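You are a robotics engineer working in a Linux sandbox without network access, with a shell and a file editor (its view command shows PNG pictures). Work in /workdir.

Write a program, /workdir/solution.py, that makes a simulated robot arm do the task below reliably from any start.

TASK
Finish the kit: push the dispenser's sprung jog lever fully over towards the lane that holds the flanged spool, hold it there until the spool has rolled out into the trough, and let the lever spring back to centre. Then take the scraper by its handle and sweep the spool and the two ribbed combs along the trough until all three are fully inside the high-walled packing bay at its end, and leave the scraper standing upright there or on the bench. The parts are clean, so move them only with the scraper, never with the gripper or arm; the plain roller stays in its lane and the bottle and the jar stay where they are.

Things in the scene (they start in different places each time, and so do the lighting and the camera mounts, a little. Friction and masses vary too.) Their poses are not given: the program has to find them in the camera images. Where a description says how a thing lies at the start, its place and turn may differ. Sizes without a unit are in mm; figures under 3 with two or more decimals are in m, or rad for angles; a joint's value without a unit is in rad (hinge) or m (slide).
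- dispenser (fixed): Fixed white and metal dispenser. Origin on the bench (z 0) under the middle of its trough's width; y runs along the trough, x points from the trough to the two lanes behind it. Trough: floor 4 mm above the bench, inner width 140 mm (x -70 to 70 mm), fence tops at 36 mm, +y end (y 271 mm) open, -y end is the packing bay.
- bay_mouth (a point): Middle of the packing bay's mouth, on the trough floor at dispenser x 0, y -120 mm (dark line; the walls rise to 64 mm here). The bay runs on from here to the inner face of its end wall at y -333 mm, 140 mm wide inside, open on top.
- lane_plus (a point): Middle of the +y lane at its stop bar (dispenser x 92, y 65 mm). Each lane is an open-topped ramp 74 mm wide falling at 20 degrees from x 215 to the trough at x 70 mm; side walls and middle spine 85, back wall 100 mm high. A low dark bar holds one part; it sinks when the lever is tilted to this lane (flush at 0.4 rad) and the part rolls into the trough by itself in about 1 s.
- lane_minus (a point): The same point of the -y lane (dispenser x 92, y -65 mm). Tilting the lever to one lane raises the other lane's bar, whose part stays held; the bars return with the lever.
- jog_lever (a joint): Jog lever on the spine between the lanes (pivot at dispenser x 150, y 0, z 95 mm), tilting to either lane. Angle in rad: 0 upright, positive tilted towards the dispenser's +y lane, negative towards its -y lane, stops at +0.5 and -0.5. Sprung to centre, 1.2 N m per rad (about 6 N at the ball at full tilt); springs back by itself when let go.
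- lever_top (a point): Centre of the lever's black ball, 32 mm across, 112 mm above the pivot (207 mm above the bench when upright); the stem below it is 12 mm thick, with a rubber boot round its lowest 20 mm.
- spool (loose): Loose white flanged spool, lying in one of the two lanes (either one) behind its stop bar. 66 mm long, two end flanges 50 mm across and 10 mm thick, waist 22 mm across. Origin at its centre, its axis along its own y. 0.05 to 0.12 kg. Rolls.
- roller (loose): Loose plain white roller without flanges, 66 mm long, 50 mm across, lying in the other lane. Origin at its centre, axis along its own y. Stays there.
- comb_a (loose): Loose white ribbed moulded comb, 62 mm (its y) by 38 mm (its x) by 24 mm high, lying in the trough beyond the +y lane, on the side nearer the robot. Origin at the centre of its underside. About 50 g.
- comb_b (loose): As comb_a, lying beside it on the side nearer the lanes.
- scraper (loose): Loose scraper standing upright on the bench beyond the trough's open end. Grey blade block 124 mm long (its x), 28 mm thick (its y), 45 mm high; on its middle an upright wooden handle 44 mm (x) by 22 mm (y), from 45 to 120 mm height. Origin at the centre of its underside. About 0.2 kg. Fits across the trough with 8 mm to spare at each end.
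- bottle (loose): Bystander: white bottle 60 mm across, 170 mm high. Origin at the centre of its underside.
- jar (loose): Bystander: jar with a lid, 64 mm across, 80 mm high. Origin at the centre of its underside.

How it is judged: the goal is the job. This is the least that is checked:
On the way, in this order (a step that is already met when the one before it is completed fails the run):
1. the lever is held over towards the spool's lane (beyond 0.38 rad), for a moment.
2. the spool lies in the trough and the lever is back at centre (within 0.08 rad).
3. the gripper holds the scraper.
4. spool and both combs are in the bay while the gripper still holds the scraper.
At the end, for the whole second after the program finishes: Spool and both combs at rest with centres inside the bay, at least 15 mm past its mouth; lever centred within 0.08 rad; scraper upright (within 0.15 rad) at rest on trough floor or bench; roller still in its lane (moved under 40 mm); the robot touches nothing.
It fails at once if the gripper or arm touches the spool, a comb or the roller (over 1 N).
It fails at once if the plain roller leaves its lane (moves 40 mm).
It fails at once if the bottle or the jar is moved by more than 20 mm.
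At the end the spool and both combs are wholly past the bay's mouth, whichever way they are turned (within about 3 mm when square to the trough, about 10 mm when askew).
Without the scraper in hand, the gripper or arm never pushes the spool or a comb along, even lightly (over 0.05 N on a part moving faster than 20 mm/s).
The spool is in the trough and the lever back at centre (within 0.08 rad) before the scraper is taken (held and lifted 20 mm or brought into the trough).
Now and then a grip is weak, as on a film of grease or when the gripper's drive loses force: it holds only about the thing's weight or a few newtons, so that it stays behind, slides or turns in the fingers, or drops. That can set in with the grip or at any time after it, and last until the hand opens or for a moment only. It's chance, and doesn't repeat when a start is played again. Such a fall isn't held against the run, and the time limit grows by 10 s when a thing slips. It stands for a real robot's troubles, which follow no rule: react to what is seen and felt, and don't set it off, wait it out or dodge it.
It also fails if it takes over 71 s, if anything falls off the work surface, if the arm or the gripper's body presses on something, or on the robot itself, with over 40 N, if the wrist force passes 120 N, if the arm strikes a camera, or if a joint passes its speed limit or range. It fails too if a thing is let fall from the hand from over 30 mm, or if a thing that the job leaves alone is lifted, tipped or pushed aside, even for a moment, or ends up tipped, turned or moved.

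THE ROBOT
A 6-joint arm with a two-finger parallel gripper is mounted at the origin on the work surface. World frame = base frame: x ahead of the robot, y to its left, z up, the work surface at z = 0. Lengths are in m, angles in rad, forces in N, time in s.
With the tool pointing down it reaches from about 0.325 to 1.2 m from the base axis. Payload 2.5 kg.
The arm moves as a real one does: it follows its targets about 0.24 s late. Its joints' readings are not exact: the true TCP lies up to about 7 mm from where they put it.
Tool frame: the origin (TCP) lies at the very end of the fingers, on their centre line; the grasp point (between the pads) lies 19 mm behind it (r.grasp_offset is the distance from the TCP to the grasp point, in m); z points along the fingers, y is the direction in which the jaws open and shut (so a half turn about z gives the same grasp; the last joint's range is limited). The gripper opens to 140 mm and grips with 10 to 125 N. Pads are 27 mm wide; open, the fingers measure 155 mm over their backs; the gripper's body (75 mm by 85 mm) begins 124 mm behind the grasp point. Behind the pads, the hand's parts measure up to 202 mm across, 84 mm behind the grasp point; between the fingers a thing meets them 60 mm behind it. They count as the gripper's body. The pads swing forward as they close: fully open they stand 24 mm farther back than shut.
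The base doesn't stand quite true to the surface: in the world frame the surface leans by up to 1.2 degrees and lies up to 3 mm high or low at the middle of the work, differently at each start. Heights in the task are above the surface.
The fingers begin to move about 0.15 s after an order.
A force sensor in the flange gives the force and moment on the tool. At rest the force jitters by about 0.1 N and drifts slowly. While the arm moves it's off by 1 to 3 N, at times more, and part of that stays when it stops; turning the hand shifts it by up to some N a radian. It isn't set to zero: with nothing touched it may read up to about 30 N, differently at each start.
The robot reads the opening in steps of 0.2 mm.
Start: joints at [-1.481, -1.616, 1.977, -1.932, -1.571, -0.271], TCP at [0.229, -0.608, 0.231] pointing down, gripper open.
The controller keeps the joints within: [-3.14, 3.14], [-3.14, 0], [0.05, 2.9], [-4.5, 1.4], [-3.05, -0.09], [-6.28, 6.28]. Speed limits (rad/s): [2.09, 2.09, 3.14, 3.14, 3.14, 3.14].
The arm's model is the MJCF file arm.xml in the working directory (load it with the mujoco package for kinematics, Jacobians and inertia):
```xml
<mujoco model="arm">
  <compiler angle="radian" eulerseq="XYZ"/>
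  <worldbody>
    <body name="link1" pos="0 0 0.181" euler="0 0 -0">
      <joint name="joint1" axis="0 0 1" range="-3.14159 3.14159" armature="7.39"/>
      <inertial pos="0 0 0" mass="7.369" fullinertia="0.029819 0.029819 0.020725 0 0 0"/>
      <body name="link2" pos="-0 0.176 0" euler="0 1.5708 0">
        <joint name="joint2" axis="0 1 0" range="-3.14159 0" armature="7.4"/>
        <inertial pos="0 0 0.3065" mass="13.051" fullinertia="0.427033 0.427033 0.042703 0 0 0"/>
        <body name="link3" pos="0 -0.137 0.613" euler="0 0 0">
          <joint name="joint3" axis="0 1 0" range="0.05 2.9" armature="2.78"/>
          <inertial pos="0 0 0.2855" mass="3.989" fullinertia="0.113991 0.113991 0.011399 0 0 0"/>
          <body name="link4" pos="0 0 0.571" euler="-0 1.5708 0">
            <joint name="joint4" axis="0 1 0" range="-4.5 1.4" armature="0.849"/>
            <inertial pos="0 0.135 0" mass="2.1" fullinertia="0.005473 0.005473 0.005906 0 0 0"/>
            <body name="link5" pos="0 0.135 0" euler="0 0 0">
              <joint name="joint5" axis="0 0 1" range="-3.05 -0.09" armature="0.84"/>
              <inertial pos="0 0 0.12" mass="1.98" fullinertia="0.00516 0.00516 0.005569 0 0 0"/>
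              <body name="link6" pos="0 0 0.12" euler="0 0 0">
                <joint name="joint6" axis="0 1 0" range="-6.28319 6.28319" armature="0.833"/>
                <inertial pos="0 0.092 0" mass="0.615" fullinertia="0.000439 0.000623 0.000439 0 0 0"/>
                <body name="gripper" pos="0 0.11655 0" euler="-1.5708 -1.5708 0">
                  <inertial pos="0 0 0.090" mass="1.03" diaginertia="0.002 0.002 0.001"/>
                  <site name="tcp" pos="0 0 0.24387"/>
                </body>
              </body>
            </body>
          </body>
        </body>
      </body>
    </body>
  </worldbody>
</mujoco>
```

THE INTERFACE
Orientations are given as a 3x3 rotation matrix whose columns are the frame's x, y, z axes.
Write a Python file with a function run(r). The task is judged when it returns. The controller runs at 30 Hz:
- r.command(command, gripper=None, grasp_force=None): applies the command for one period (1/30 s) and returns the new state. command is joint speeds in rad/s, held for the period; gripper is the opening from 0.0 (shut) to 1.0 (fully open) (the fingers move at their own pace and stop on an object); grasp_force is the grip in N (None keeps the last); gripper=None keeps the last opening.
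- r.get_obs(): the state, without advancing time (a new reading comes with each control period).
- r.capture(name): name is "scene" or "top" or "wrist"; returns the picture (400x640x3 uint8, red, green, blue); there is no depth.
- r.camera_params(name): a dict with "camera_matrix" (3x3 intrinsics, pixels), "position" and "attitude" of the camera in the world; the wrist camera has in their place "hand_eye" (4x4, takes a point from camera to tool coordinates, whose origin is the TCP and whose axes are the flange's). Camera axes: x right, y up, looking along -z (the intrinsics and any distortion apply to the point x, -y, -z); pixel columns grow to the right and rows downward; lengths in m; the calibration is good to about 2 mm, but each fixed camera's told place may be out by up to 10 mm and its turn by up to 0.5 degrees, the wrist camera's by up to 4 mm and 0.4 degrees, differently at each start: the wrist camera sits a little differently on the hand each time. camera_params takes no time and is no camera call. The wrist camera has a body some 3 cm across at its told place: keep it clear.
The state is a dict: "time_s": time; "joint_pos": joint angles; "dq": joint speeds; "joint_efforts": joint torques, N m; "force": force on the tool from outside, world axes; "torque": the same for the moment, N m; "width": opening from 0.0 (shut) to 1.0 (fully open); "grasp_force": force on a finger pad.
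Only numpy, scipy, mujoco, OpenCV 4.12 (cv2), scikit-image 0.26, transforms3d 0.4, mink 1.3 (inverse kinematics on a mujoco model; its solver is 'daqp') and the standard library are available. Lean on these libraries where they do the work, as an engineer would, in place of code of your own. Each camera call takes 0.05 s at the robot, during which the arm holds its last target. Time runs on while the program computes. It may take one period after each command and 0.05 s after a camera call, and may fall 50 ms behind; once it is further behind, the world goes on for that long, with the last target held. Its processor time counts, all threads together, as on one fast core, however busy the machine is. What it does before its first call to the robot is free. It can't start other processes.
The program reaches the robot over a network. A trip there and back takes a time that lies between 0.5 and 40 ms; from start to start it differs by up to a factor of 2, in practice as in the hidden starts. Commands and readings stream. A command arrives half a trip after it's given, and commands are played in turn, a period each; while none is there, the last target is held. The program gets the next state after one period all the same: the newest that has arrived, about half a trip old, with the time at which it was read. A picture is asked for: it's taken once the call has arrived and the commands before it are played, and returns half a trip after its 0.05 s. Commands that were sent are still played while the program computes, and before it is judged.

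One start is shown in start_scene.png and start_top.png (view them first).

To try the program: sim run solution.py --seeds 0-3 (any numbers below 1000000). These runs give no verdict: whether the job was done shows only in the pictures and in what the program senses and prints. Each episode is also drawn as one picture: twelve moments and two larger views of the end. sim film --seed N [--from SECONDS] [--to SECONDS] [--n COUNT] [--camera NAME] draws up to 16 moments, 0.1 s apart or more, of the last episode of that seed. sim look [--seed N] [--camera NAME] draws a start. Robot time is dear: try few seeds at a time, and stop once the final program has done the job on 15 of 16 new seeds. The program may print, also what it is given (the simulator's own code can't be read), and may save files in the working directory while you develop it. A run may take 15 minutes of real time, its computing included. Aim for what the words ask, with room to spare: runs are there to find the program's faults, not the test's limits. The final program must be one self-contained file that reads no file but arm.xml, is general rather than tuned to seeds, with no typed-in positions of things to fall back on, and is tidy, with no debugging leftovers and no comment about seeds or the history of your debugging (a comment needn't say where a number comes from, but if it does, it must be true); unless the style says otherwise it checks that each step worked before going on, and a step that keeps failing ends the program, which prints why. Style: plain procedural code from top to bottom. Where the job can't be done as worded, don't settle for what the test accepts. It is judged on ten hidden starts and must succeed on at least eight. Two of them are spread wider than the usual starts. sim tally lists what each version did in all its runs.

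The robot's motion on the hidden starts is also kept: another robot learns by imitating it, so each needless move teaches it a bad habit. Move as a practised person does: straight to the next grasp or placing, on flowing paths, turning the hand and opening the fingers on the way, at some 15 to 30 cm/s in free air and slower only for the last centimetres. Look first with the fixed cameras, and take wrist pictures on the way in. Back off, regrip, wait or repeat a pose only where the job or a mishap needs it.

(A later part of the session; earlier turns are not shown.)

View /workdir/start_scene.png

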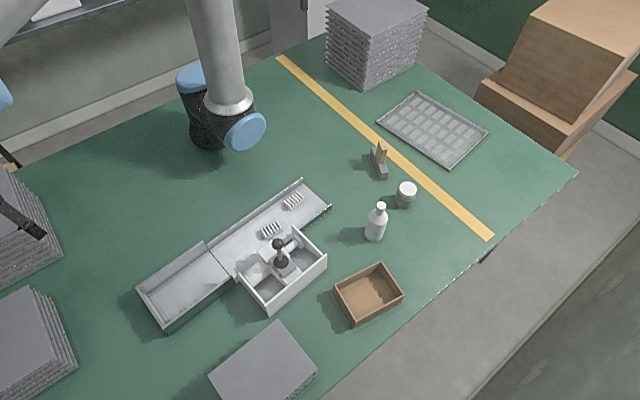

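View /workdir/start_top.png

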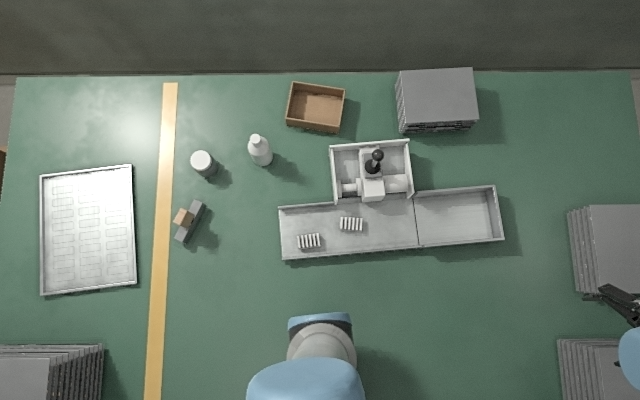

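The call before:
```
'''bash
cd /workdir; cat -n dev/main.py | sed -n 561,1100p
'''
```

```text
   561	# ---------------------------------------------------------------- the lever
   562	
   563	def ball_centre(angle):
   564	    return LEVER_PIVOT + LEVER_LENGTH * np.array([0, np.sin(angle), np.cos(angle)])
   565	
   566	
   567	def lever_is_at(view, angle):
   568	    """Whether the ball's outline shows within 0.07 rad of that lever angle about as well as anywhere."""
   569	    sight = view.pose[:3, 3] - ball_centre(0)
   570	    towards_camera, _ = Rotation.align_vectors([sight], [(0, 0, 1)])
   571	    around = np.linspace(0, 2 * np.pi, 32, endpoint=False)
   572	    ring = towards_camera.apply(np.c_[np.cos(around), np.sin(around), 0 * around])
   573	    trials = lattice(np.arange(-0.56, 0.57, 0.01), np.linspace(-0.005, 0.005, 11)).reshape(-1, 2)
   574	    places = np.array([(*(ball_centre(tilt) + (shift, 0, 0)), 0) for tilt, shift in trials])
   575	    scores = outline_scores(view, BALL_RADIUS * ring, np.roll(ring, 8, 0), places).mean(1)
   576	    print('  lever', trials[scores.argmax()].round(3), scores.max().round(2), scores[abs(trials[:,0]-trials[scores.argmax(),0])>.08].max().round(2))#DBG
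   577	    return scores[np.abs(trials[:, 0] - angle) < 0.07].max() > 0.8 * scores.max()
   578	
   579	
   580	def lever_waypoint(side, tilt, speed):
   581	    """The shut fingers' back against the ball when the lever is tilted to that side."""
   582	    x, y, z = ball_centre(side * tilt)
   583	    return x, y - side * (BALL_RADIUS + FINGER_THICKNESS), z - 0.015, FACING, speed
   584	
   585	
   586	def way_to_lever(arm, side):
   587	    """Waypoints to the ball's far side, over the ball if it is in the way, and on along its arc past the stop."""
   588	    x, _, z = ball_centre(0)
   589	    if side * arm.pose[1] > 0:
   590	        run_up = [(x, side * 0.05, z + 0.04, FACING, FAST), (x, -side * 0.045, z + 0.04, FACING, FAST),
   591	                  (x, -side * 0.06, z - 0.012, FACING, FAST)]
   592	    else:
   593	        run_up = [lever_waypoint(side, -0.25, FAST)]
   594	    arc = ((-0.08, 0.1), (0.2, 0.1), (0.4, 0.06), (0.45, 0.016), (0.6, 0.016))
   595	    return run_up + [lever_waypoint(side, tilt, speed) for tilt, speed in arc]
   596	
   597	
   598	def watch_spool_roll_out(arm, side):
   599	    """With the lever held: whether the spool has left its lane, and where it was last seen, if at all.
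   600	
   601	    A spool that rebounds from the fence is awaited, because the lowered bar lets it roll off the ramp again
   602	    whereas the raised bar would stop it in the lane's mouth."""
   603	    start, last, last_time = arm.state["time_s"], None, None
   604	    while True:
   605	        view = look(arm)
   606	        now = arm.state["time_s"]
   607	        out = lever_is_at(view, side * LEVER_STOP) and spool_in_lane(view, side) < 0.3
   608	        spool = spool_in_trough(view, side * LANE_Y, 0.015, 0.4)
   609	        if spool is not None:
   610	            if out and last is not None:
   611	                speed = (spool[0] - last[0]) / (now - last_time)
   612	                if speed < 0.01 or spool[0] + speed ** 2 / (2 * ROLLING_DECELERATION) < 0.055:
   613	                    return True, spool
   614	            last, last_time = spool, now
   615	        if now - start > (1.2 if last is None else 2.0):
   616	            return out, last
   617	        wait(arm, 0.07)
   618	
   619	
   620	def release_spool(arm, views):
   621	    """Hold the lever at its stop until the spool is out. Returns its lane's side and its place, if seen."""
   622	    def lead_of_plus_lane(view):
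   623	        print('  lanes', np.array([spool_in_lane(view, 1), spool_in_lane(view, -1)]))#DBG
   624	        return spool_in_lane(view, 1) - spool_in_lane(view, -1)
   625	
   626	    lead = sum(map(lead_of_plus_lane, views))
   627	    side = 1 if lead > 0 else -1
   628	    arm.opening = 0.0
   629	    lookout = (0.13, -0.17, 0.215 if side > 0 else 0.245, FACING, FAST)
   630	    path = follow(arm, plan(arm, lookout, *way_to_lever(arm, side)), lambda: arm.pose[1] > -0.09)
   631	    lead += 2 * lead_of_plus_lane(look(arm))
   632	    if abs(lead) < 0.1:
   633	        raise StepFailed("the spool could not be told from the roller")
   634	    if side * lead < 0:
   635	        side = -side
   636	        path = plan(arm, *way_to_lever(arm, side))
   637	    for _ in range(3):
   638	        path = follow(arm, path, lambda: side * arm.velocity[1] > 0 and side * arm.pose[1] > -0.015)
   639	        free = force(arm)
   640	        if len(follow(arm, path, lambda: side * hand_pose(arm)[1] > 0.022 and norm(force(arm) - free) > 10)):
   641	            halt(arm, recoil=0.04)
   642	        out, spool = watch_spool_roll_out(arm, side)
   643	        if out:
   644	            return side, spool
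   645	        follow(arm, plan(arm, lever_waypoint(side, 0.2, 0.1), lever_waypoint(side, -0.3, 0.1)))
   646	        path = plan(arm, *way_to_lever(arm, side))
   647	    raise StepFailed("the lever did not let the spool out of its lane")
   648	
   649	
   650	def leave_lever(arm, side, grasp):
   651	    """Let the lever return against the fingers and head for the grasp, checking lever and spool on the way.
   652	
   653	    Returns the spool's place, if seen, and the rest of the path."""
   654	    x, _, z = ball_centre(0)
   655	    way = [lever_waypoint(side, 0.25, 0.14), lever_waypoint(side, -0.05, 0.14)]
   656	    if side > 0:
   657	        way += [(x - 0.03, -0.055, z + 0.02, FACING, FAST), (x - 0.09, 0.0, z + 0.04, FACING, FAST)]
   658	    else:
   659	        way += [(x - 0.02, 0.08, z + 0.03, FACING, FAST)]
   660	    path = plan(arm, *way, (*grasp[:2], 0.24, grasp[3], FAST), *way_down_to(grasp))
   661	    path = follow(arm, path, lambda: -side * hand_pose(arm)[1] > 0.032 or hand_pose(arm)[2] > 0.21)
   662	    for _ in range(3):
   663	        view = look(arm)
   664	        if lever_is_at(view, 0):
   665	            return spool_in_trough(view, side * LANE_Y, 0.02, 0.4), path
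   666	        follow(arm, path[:2])
   667	        path = path[2:]
   668	    raise StepFailed("the lever did not spring back")
   669	
   670	
   671	def spool_at_rest(r, top_view, side, earlier, later):
   672	    """The spool's place from two sightings or, if it was still rolling then, from the top camera. None if unseen."""
   673	    if earlier is not None and later is not None and abs(later[0] - earlier[0]) < 0.003:
   674	        return later
   675	    now = spool_in_trough(fixed_view(r, "top")._replace(pose=top_view.pose), side * LANE_Y, 0.012, 0.2)
   676	    return later if now is None else now
   677	
   678	
   679	# ---------------------------------------------------------------- holding the scraper
   680	
   681	def gaps(poses, half_size, points):
   682	    """Distance in plan from a rectangle at each pose (rows) to each point (columns)."""
   683	    local = ((points[:, 0] - poses[:, :1]) + 1j * (points[:, 1] - poses[:, 1:2])) * np.exp(-1j * poses[:, 3:4])
   684	    return np.hypot((np.abs(local.real) - half_size[0]).clip(0), (np.abs(local.imag) - half_size[1]).clip(0))
   685	
   686	
   687	def in_trough(arm):
   688	    return abs(arm.pose[0]) < 0.05 and arm.pose[1] < START_Y + 0.01
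   689	
   690	
   691	def ground_under_hand(arm):
   692	    return FLOOR if in_trough(arm) and arm.pose[1] < OPEN_END_Y else 0.0
   693	
   694	
   695	def blade_height(arm):
   696	    return hand_pose(arm)[2] + arm.scraper_offset[2]
   697	
   698	
   699	def grasp_pose(scraper, bystanders, near_yaw):
   700	    """Hand pose with the jaws across the handle; higher up if the fingers would come close to the jar."""
   701	    x, y, z = apply(scraper, (0, 0, GRIP_HEIGHT))
   702	    pose = np.array([x, y, z, nearest(np.arctan2(scraper[1, 0], scraper[0, 0]), near_yaw, np.pi)])
   703	    if gaps(pose[None], (0.014, READY_OPENING / 2 + FINGER_THICKNESS), bystanders).min() < BYSTANDER_RADIUS + 0.01:
   704	        pose[2] += JAR_HEIGHT + 0.007 - GRIP_HEIGHT
   705	    return pose
   706	
   707	
   708	def way_down_to(pose):
   709	    x, y, z, yaw = pose
   710	    return [(x, y, HANDLE_TOP + 0.04, yaw, 0.2), (x, y, HANDLE_TOP - 0.01, yaw, 0.18), (x, y, z, yaw, 0.08)]
   711	
   712	
   713	def grip_is_firm(arm):
   714	    return abs(jaw_gap(arm) - HANDLE_THICKNESS) < 0.004 and arm.state["grasp_force"] > 0.3 * GRIP_FORCE
   715	
   716	
   717	def open_fingers(arm, opening):
   718	    arm.opening = opening
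   719	    wait(arm, 1.0, lambda: jaw_gap(arm) > HANDLE_THICKNESS + 0.012)
   720	
   721	
   722	def hand_in_view(arm, view):
   723	    """The hand's frame, z up, when the wrist picture was taken."""
   724	    return view.pose @ FLIP @ inv(arm.hand_eye) @ FLIP
   725	
   726	
   727	def handle_rows(arm, view):
   728	    """First and last picture row of the wood between the fingers, or None if there is none."""
   729	    ends = project(view, apply(hand_in_view(arm, view), HANDLE_ENDS + arm.scraper_offset))
   730	    rows = np.arange(100, 360)
   731	    strip = lattice(np.arange(-6.0, 7), rows)
   732	    strip[..., 0] += np.interp(rows, ends[:, 1], ends[:, 0])
   733	    wood = sample(tints(view)[1], strip).mean(0) > 0.5
   734	    runs = np.flatnonzero(np.diff(np.r_[0, wood, 0])).reshape(-1, 2) + rows[0] - 0.5
   735	    return max((run for run in runs if run[1] - run[0] > 35), key=np.ptp, default=None)
   736	
   737	
   738	def grip(arm, ground):
   739	    """Close on the handle of the scraper that stands at that height, and note how it sits in the fingers."""
   740	    arrive(arm, 0.006)
   741	    for _ in range(3):
   742	        arm.opening = 0.0
   743	        wait(arm, 0.7, lambda: grip_is_firm(arm))
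   744	        arm.scraper_offset = np.array([0, 0, ground - hand_pose(arm)[2]])
   745	        view = look(arm)
   746	        rows = handle_rows(arm, view)
   747	        if grip_is_firm(arm) and rows is not None:
   748	            held = hand_in_view(arm, view) @ frame(arm.scraper_offset)
   749	            seen, _, _ = fit_edges([view], SCRAPER, held, (0.004, 0.006, 0.006, 0.01, 0.02, 0.02), (0, 1, 2))
   750	            arm.scraper_offset[1] = (inv(held) @ seen)[1, 3]
   751	            print('  grip', arm.scraper_offset * 1000, rows - project(view, apply(held, HANDLE_ENDS))[:, 1])#DBG
   752	            # Something wood-coloured behind the handle would make it seem longer.
   753	            rows[1] = min(rows[1], rows[0] + np.ptp(project(view, apply(held, HANDLE_ENDS))[:, 1]) + 3)
   754	            arm.handle_rows, arm.gripped_at = rows, arm.state["time_s"]
   755	            return
   756	        print("The grip is slack; gripping again.")
   757	        print('  slack', jaw_gap(arm), arm.state["grasp_force"], rows)#DBG
   758	        open_fingers(arm, REGRIP_OPENING)
   759	    raise StepFailed("the fingers did not get a firm grip on the scraper's handle")
   760	
   761	
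   762	def take_scraper(arm, path, scraper, bystanders):
   763	    """Finish the path to the handle, correcting it by a wrist picture from just above, and grip."""
   764	    grasp = path[-1]
   765	    path = follow(arm, path, lambda: norm(arm.pose[:2] - grasp[:2]) < 0.15)
   766	    arm.opening = READY_OPENING
   767	    follow(arm, path, lambda: norm(arm.pose[:2] - grasp[:2]) < 0.005 and arm.pose[2] < 0.21)
   768	    for _ in range(5):
   769	        seen, agreement, _ = fit_edges([look(arm)], SCRAPER, scraper, (0.012, 0.012, 0.005, 0.008, 0.008, 0.08))
   770	        print('  scraper', (untwist(seen)*1000).round(1), round(agreement, 2), grasp)#DBG
   771	        if agreement > 0.4 and jaw_gap(arm) > READY_OPENING - 0.005:
   772	            follow(arm, plan(arm, *way_down_to(grasp_pose(seen, bystanders, grasp[3]))))
   773	            grip(arm, ground_under_hand(arm))
   774	            return
   775	        wait(arm, 0.2)
   776	    raise StepFailed("the scraper was not found under the hand")
   777	
   778	
   779	def check_hold(arm):
   780	    """Take a wrist picture and make sure that the scraper still sits in the fingers as it was gripped."""
   781	    if grip_is_firm(arm):
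   782	        view = look(arm)
   783	        rows = handle_rows(arm, view)
   784	        print('  rows', None if rows is None else rows - arm.handle_rows)#DBG
   785	        if rows is not None and abs(rows[0] - arm.handle_rows[0]) < 3.5 and rows[1] > arm.handle_rows[1] - 7:
   786	            return view
   787	    print('  SLIP', arm.state["time_s"], jaw_gap(arm), arm.state["grasp_force"])#DBG
   788	    halt(arm)
   789	    raise Slipped
   790	
   791	
   792	def carry(arm, path, until=lambda: False):
   793	    """Follow the path with the scraper, feeling for resistance and watching the grip."""
   794	    usual, unseen = force(arm), 0.0
   795	    for count, pose in enumerate(path):
   796	        if until():
   797	            return
   798	        step(arm, pose)
   799	        unseen += PERIOD
   800	        push = force(arm) - usual
   801	        lifting_off = arm.state["time_s"] < arm.gripped_at + 0.35
   802	        usual += push * (1 if lifting_off else 0.06)
   803	        if not lifting_off and max(norm(push[:2]), push[2]) > BLOCKED_FORCE:
   804	            print('  BLOCKED', arm.state["time_s"], push, hand_pose(arm))#DBG
   805	            halt(arm, recoil=0.1)
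   806	            arrive(arm)
   807	            check_hold(arm)
   808	            raise Blocked
   809	        sweeping = in_trough(arm) and blade_height(arm) < 2 * OVER_FLOOR
   810	        if not grip_is_firm(arm) or (unseen > (1.3 if sweeping else 0.6) and count < len(path) - 8):
   811	            check_hold(arm)
   812	            unseen = 0.0
   813	
   814	
   815	def scraper_between_fingers(arm):
   816	    """Where the scraper's underside is, if it is upright, by the outline of its handle; None if it is gone."""
   817	    view = look(arm)
   818	    rows = handle_rows(arm, view)
   819	    if rows is None:
   820	        return None
   821	    hand = hand_in_view(arm, view)
   822	    heights = np.arange(ground_under_hand(arm), max(blade_height(arm), FLOOR) + 0.003, 0.001) - hand[2, 3]
   823	    places = lattice(np.arange(-0.04, 0.04, 0.0005), [0], heights, [0]).reshape(-1, 4)
   824	    misses = np.abs(project(view, apply(hand, placed(HANDLE_ENDS, places)))[..., 1] - rows)
   825	    return apply(hand, places[(3 * misses[:, 0] + misses[:, 1]).argmin(), :3])
   826	
   827	
   828	def regrip(arm, bystanders):
   829	    """After a slip: stand the scraper down, let go, see where it is and take it again."""
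   830	    arrive(arm)
   831	    ground = ground_under_hand(arm)
   832	    place = scraper_between_fingers(arm) if jaw_gap(arm) > HANDLE_THICKNESS / 2 else None
   833	    print('  regrip', place, hand_pose(arm))#DBG
   834	    if place is not None:
   835	        if place[2] > ground + 0.006:
   836	            touch_down(arm, [], place[2] - ground + 0.003, 0.025)
   837	        open_fingers(arm, REGRIP_OPENING)
   838	        wait(arm, 0.15)
   839	        place = scraper_between_fingers(arm)
   840	        print('  regrip', place, hand_pose(arm))#DBG
   841	    if place is not None:
   842	        if in_trough(arm) and place[2] > ground + 0.014:
   843	            ground = place[2]
   844	        follow(arm, plan(arm, (*grasp_pose(frame((*place[:2], ground), arm.pose[3]), bystanders, arm.pose[3]), 0.1)))
   845	        grip(arm, ground)
   846	        return
   847	    arm.opening = READY_OPENING if jaw_gap(arm) > HANDLE_THICKNESS / 2 else 0.0
   848	    x, y, _, yaw = arm.pose
   849	    follow(arm, plan(arm, (x, y, 0.26, yaw, FAST)))
   850	    arm.opening = FULL_OPENING
   851	    wait(arm, 1.2, lambda: jaw_gap(arm) > FULL_OPENING - 0.005)
   852	    span = np.arange(-0.25, 0.25, 0.005)
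   853	    scraper = find_scraper([look(arm)], lattice(x + span, y + span, [FLOOR / 2])[:, :, 0])
   854	    grasp = grasp_pose(scraper, bystanders, FACING)
   855	    take_scraper(arm, plan(arm, (*grasp[:2], 0.24, grasp[3], FAST), *way_down_to(grasp)), scraper, bystanders)
   856	
   857	
   858	# ---------------------------------------------------------------- sweeping
   859	
   860	def blade_at(arm, x, y, z, turn=0.0, speed=FAST):
   861	    """The waypoint that puts the middle of the blade's underside there, turned from square to the trough."""
   862	    yaw = FACING + turn
   863	    return (*apply(frame((x, y, z), yaw), -arm.scraper_offset), yaw, speed)
   864	
   865	
   866	def straight_up(arm, z):
   867	    return (*arm.pose[:2], z - arm.scraper_offset[2], arm.pose[3], FAST)
   868	
   869	
   870	def room_left(arm, path, bystanders):
   871	    """The least room, beyond a safety margin, that scraper and hand have on the path."""
   872	    poses = lagged(path)[::2]
   873	    underside = poses[:, 2:3] + arm.scraper_offset[2]
   874	    to_walls = gaps(poses, BLADE_HALF, WALL_TOPS) - (0.005 + np.abs(poses[:, :1])).clip(0, 0.012)
   875	    to_things = gaps(poses, BLADE_HALF, bystanders) - BYSTANDER_RADIUS
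   876	    to_things -= np.minimum(0.013, to_things[0] - 0.002)
   877	    hand_to_things = gaps(poses, (0.02, 0.065), bystanders) - BYSTANDER_RADIUS
   878	    return min(to_walls[underside < WALL_TOPS[:, 2] + 0.006].min(initial=1),
   879	               to_things[underside < bystanders[:, 2] + 0.01].min(initial=1),
   880	               hand_to_things[poses[:, 2:3] + 0.05 < bystanders[:, 2]].min(initial=1))
   881	
   882	
   883	def way_from_bench(arm, z, bystanders):
   884	    """Waypoints of the lowest, straightest clear way into the trough's open end at blade height z."""
   885	    x, y, _, yaw = arm.pose
   886	    bearing = np.arctan2(START_Y + 0.06 - y, -x)
   887	    # Each choice is a carrying height, a straight run-up to the open end, and a place (x, y, turn) to go by.
   888	    choices = [(height, run_up, []) for height in (OVER_BENCH, OVER_FENCE) for run_up in (0.07, 0.045, 0.02, 0)]
   889	    choices += [(height, run_up, [(np.clip(x, -0.12, 0.12), START_Y + run_up, 0.0)])
   890	                for height, run_up in ((OVER_BENCH, 0.045), (OVER_BENCH, 0.025), (OVER_FENCE, 0))]
   891	    choices += [(height, run_up, [(x + reach * np.cos(bearing + aside), y + reach * np.sin(bearing + aside), turn)])
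   892	                for height, run_up in ((OVER_BENCH, 0.05), (OVER_FENCE, 0))
   893	                for reach in (0.05, 0.11, 0.17) for aside in (0, 0.8, -0.8, 1.6, -1.6) for turn in (yaw - FACING, 0.0)]
   894	    choices += [(top + 0.025, run_up, []) for top in (JAR_HEIGHT, BOTTLE_HEIGHT) for run_up in (0, -0.012)]
   895	    tried = []
   896	    for height, run_up, vias in choices:
   897	        height = max(height, z)
   898	        way = [straight_up(arm, height - 0.015)] * (height > OVER_FENCE) + [straight_up(arm, height + 0.003)]
   899	        way += [blade_at(arm, via_x, via_y, height, turn) for via_x, via_y, turn in vias]
   900	        way += [blade_at(arm, 0, START_Y + run_up, height)]
   901	        if run_up <= 0:
   902	            way += [blade_at(arm, 0, START_Y + run_up, level, speed=speed)
   903	                    for level, speed in ((height - 0.006, 0.02), (height - 0.012, 0.1), (z + 0.004, 0.06)) if level > z]
   904	        way += [blade_at(arm, 0, START_Y + min(run_up, 0.015), z, speed=0.15)]
   905	        room = room_left(arm, plan(arm, *way, blade_at(arm, 0, 0.18, z, speed=0.15)), bystanders)
   906	        if room > 0:
   907	            print('  way', height, run_up, vias, room, len(tried))#DBG
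   908	            return way
   909	        tried.append((room, way))
   910	    room, way = max(tried, key=lambda attempt: attempt[0])
   911	    if room < -0.012:
   912	        raise StepFailed("there is no clear way into the trough for the scraper")
   913	    return way
   914	
   915	
   916	def way_to(arm, y, z, turn, over, bystanders):
   917	    """Waypoints that bring the blade down to height z in the trough, at or behind y, passing parts at height `over`."""
   918	    if not in_trough(arm):
   919	        return way_from_bench(arm, z, bystanders)
   920	    if arm.pose[1] > y - 0.012:
   921	        return [blade_at(arm, 0, max(y, arm.pose[1]), z, turn, 0.15)]
   922	    return [straight_up(arm, over - 0.004), blade_at(arm, 0, arm.pose[1] + 0.004, over + 0.002),
   923	            blade_at(arm, 0, y, max(z, OVER_COMBS + 0.004), turn), blade_at(arm, 0, y, z, turn, 0.15)]
   924	
   925	
   926	def roll_spool_clear(arm, spool):
   927	    """Lay the blade's end on the spool's waist and roll the spool out of the lane's mouth.
   928	
   929	    Returns the waypoints that centre the blade again and, still between the flanges, take the spool into the bay."""
   930	    x, y, _, turn = spool
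   931	    across = np.array([np.cos(turn), np.sin(turn)])
   932	    poses = np.array([(*(spool[:2] - back * across), 0, turn) for back in np.arange(0.042, 0.061, 0.002)])
   933	    fits = gaps(poses, BLADE_HALF, WALL_TOPS[WALL_TOPS[:, 2] > OVER_FENCE]).min(1) > 0.005
   934	    at = poses[fits.argmax() if fits.any() else -1, :2]
   935	    waist_top = FLOOR + SPOOL_RADIUS + WAIST_RADIUS
   936	    way = [blade_at(arm, 0, min(y + 0.09, arm.pose[1] - 0.01), OVER_SPOOL),
   937	           blade_at(arm, min(at[0], 0), at[1], OVER_SPOOL, turn, 0.15),
   938	           blade_at(arm, *at, OVER_SPOOL - 0.002, turn, 0.08), blade_at(arm, *at, waist_top + 0.003, turn, 0.05)]
   939	    if not touch_down(arm, way, 0.017):
   940	        check_hold(arm)
   941	        raise Blocked
   942	    height = arm.pose[2] + arm.scraper_offset[2]
   943	    roll = max(spool_reach(spool) - 0.052, 0.01)
   944	    at = at - roll * (np.array([1, 0]) + WAIST_RADIUS / SPOOL_RADIUS * across[0] * across)
   945	    follow(arm, plan(arm, blade_at(arm, *at, height - 0.0005, turn, 0.08)))
   946	    arrive(arm, 0.004)
   947	    height += 0.005
   948	    return [blade_at(arm, *at, height, turn), blade_at(arm, 0, at[1], height, speed=0.1),
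   949	            blade_at(arm, 0, at[1] - 0.012, height, speed=0.06), blade_at(arm, 0, at[1] - 0.04, height, speed=SWEEP_SPEED),
   950	            blade_at(arm, 0, SPOOL_GOAL_Y + 0.009, height, speed=SWEEP_SPEED)]
   951	
   952	
   953	def spool_reach(spool):
   954	    """How far the spool reaches towards the lanes."""
   955	    return spool[0] + SPOOL_RADIUS * abs(np.cos(spool[3])) + SPOOL_HALF_LENGTH * abs(np.sin(spool[3]))
   956	
   957	
   958	def push_spool_in(arm, search, bystanders):
   959	    """Pass over the combs and push the spool alone deep into the bay. Returns the height at which to come back."""
   960	    lookout_y = min(search[0] + 0.2, START_Y)
   961	    way = way_to(arm, lookout_y, OVER_COMBS, 0.0, OVER_SPOOL, bystanders)
   962	    if in_trough(arm):
   963	        carry(arm, plan(arm, *way))
   964	        arrive(arm, 0.01)
   965	    else:
   966	        path = plan(arm, *way, blade_at(arm, 0, lookout_y - 0.11, OVER_COMBS))
   967	        carry(arm, path, lambda: in_trough(arm) and hand_pose(arm)[1] < lookout_y)
   968	    spool = spool_in_trough(check_hold(arm), *search)
   969	    if spool is None or spool[1] < SPOOL_GOAL_Y + 0.03:
   970	        return OVER_COMBS
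   971	    if spool_reach(spool) > 0.066 and abs(spool[3]) < 0.9 and spool[1] > MOUTH_Y:
   972	        carry(arm, plan(arm, *roll_spool_clear(arm, spool)))
   973	        return OVER_SPOOL
   974	    behind = min(spool[1] + 0.06, arm.pose[1] - 0.01)
   975	    carry(arm, plan(arm, blade_at(arm, 0, behind, OVER_COMBS, SLANT, 0.18),
   976	                    blade_at(arm, 0, behind - 0.02, OVER_COMBS, SLANT, SWEEP_SPEED),
   977	                    blade_at(arm, 0, SPOOL_GOAL_Y + 0.047, OVER_COMBS, SLANT, SWEEP_SPEED)))
   978	    return OVER_COMBS
   979	
   980	
   981	def trough_is_empty(view):
   982	    """Whether the floor behind the blade shows neither a comb's ribs nor the spool."""
   983	    floor = lattice(np.arange(-0.058, 0.06, 0.001), np.arange(FINISH_Y + 0.03, 0.12, 0.001), [0.024])[:, :, 0]
   984	    ribs = cv2.blur(np.abs(sample(view.slopes, project(view, floor))[..., 0]).clip(0, 0.3), (31, 31)).max()
   985	    print('  ribs', ribs)#DBG
   986	    return ribs < 0.025 or (ribs < 0.07 and spool_in_trough(view, 0.02, 0.09, 1.6) is None)
   987	
   988	
   989	def sweep_parts(arm, side, spool, bystanders):
   990	    """Sweep everything into the bay: in one pass, or the spool first if it lies near the lanes or after a jam."""
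   991	    spool_first = spool is None or spool[0] > LANE_SIDE_X
   992	    search = side * LANE_Y, 0.025, 0.6
   993	    clear_y, over, turn = START_Y, OVER_SPOOL, 0.0
   994	    turns_after_jam, slips = [0.0, 0.5, -0.5, 0.7], 0
   995	    while True:
   996	        try:
   997	            if spool_first:
   998	                over = push_spool_in(arm, search, bystanders)
   999	                spool_first = False
  1000	            way = way_to(arm, clear_y, OVER_FLOOR, turn, over, bystanders)
  1001	            if turn:
  1002	                way.append(blade_at(arm, 0, max(clear_y - 0.1, MOUTH_Y + 0.03), OVER_FLOOR, turn, 0.07))
  1003	            way += [blade_at(arm, 0, y, OVER_FLOOR, SLANT, SWEEP_SPEED) for y in (way[-1][1] - 0.06, MOUTH_Y + 0.05)
  1004	                    if MOUTH_Y + 0.05 <= y < way[-1][1]]
  1005	            way += [blade_at(arm, 0, FINISH_Y + ahead, OVER_FLOOR, 0.0, 0.07) for ahead in (0.012, 0)]
  1006	            carry(arm, plan(arm, *way))
  1007	            arrive(arm, 0.004)
  1008	            if trough_is_empty(check_hold(arm)):
  1009	                return
  1010	            print("A part was left behind; sweeping again.")
  1011	            clear_y = START_Y
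  1012	        except Slipped:
  1013	            print("The scraper slipped; taking it again.")
  1014	            slips += 1
  1015	            if slips > 4:
  1016	                raise StepFailed("the scraper keeps slipping") from None
  1017	            if in_trough(arm) and blade_height(arm) < 2 * OVER_FLOOR:
  1018	                clear_y = min(clear_y, arm.pose[1])
  1019	            regrip(arm, bystanders)
  1020	            over = OVER_SPOOL
  1021	            continue
  1022	        except Blocked:
  1023	            print("The scraper is blocked; trying again.")
  1024	            y, sweeping = arm.pose[1], blade_height(arm) < 2 * OVER_FLOOR
  1025	            if not in_trough(arm) or y > OPEN_END_Y:
  1026	                regrip(arm, bystanders)
  1027	            elif sweeping and y < FINISH_Y + 0.012:
  1028	                return
  1029	            else:
  1030	                clear_y = min(y + 0.05, START_Y) if sweeping else clear_y
  1031	                spool_first, search = True, (y - 0.085, 0.09, 1.6)
  1032	        if not turns_after_jam:
  1033	            raise StepFailed("the parts could not all be swept into the bay")
  1034	        over, turn = OVER_SPOOL, turns_after_jam.pop(0)
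  1035	
  1036	
  1037	def leave_scraper(arm):
  1038	    """Ease the blade off the parts, stand it on the floor, where it closes the bay, and draw the hand away."""
  1039	    touch_down(arm, [blade_at(arm, 0, max(FINISH_Y + 0.005, arm.pose[1]), OVER_FLOOR - 0.001, speed=0.04)], 0.014)
  1040	    standing = frame(arm.pose[:3], arm.pose[3]) @ frame(arm.scraper_offset)
  1041	    standing[2, 3] = FLOOR
  1042	    open_fingers(arm, READY_OPENING)
  1043	    follow(arm, plan(arm, (*arm.pose[:2], HANDLE_TOP + 0.05, arm.pose[3], FAST)))
  1044	    arrive(arm, 0.015)
  1045	    _, agreement, _ = fit_edges([look(arm)], SCRAPER, standing, (0.01, 0.01, 0.005, 0.02, 0.02, 0.1))
  1046	    print('  standing', agreement)#DBG
  1047	    if agreement < 0.4:
  1048	        raise StepFailed("the scraper is not seen standing where it was put")
  1049	
  1050	
  1051	def run(r):
  1052	    cv2.setNumThreads(1)
  1053	    try:
  1054	        dispenser, views = find_dispenser([fixed_view(r, "top"), fixed_view(r, "scene")])
  1055	        beyond_open_end = lattice(np.arange(-0.45, 0.45, 0.005), np.arange(0.2, 0.85, 0.005), [0.0])[:, :, 0]
  1056	        scraper = find_scraper(views, beyond_open_end)
  1057	        bystanders = find_bystanders(views, scraper)
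  1058	        arm = start_arm(r, dispenser)
  1059	        r.arm = arm#DBG
  1060	        print(arm.state["time_s"], bystanders.ravel())#DBG
  1061	
  1062	        side, released_at = release_spool(arm, views)
  1063	        rolled_to, path = leave_lever(arm, side, grasp_pose(scraper, bystanders, FACING))
  1064	        take_scraper(arm, path, scraper, bystanders)
  1065	        sweep_parts(arm, side, spool_at_rest(r, views[0], side, released_at, rolled_to), bystanders)
  1066	        leave_scraper(arm)
  1067	        print("Done: the spool and both combs are in the bay, and the scraper stands at its mouth.")
  1068	    except StepFailed as failure:
  1069	        print(f"Stopped: {failure}.")
```

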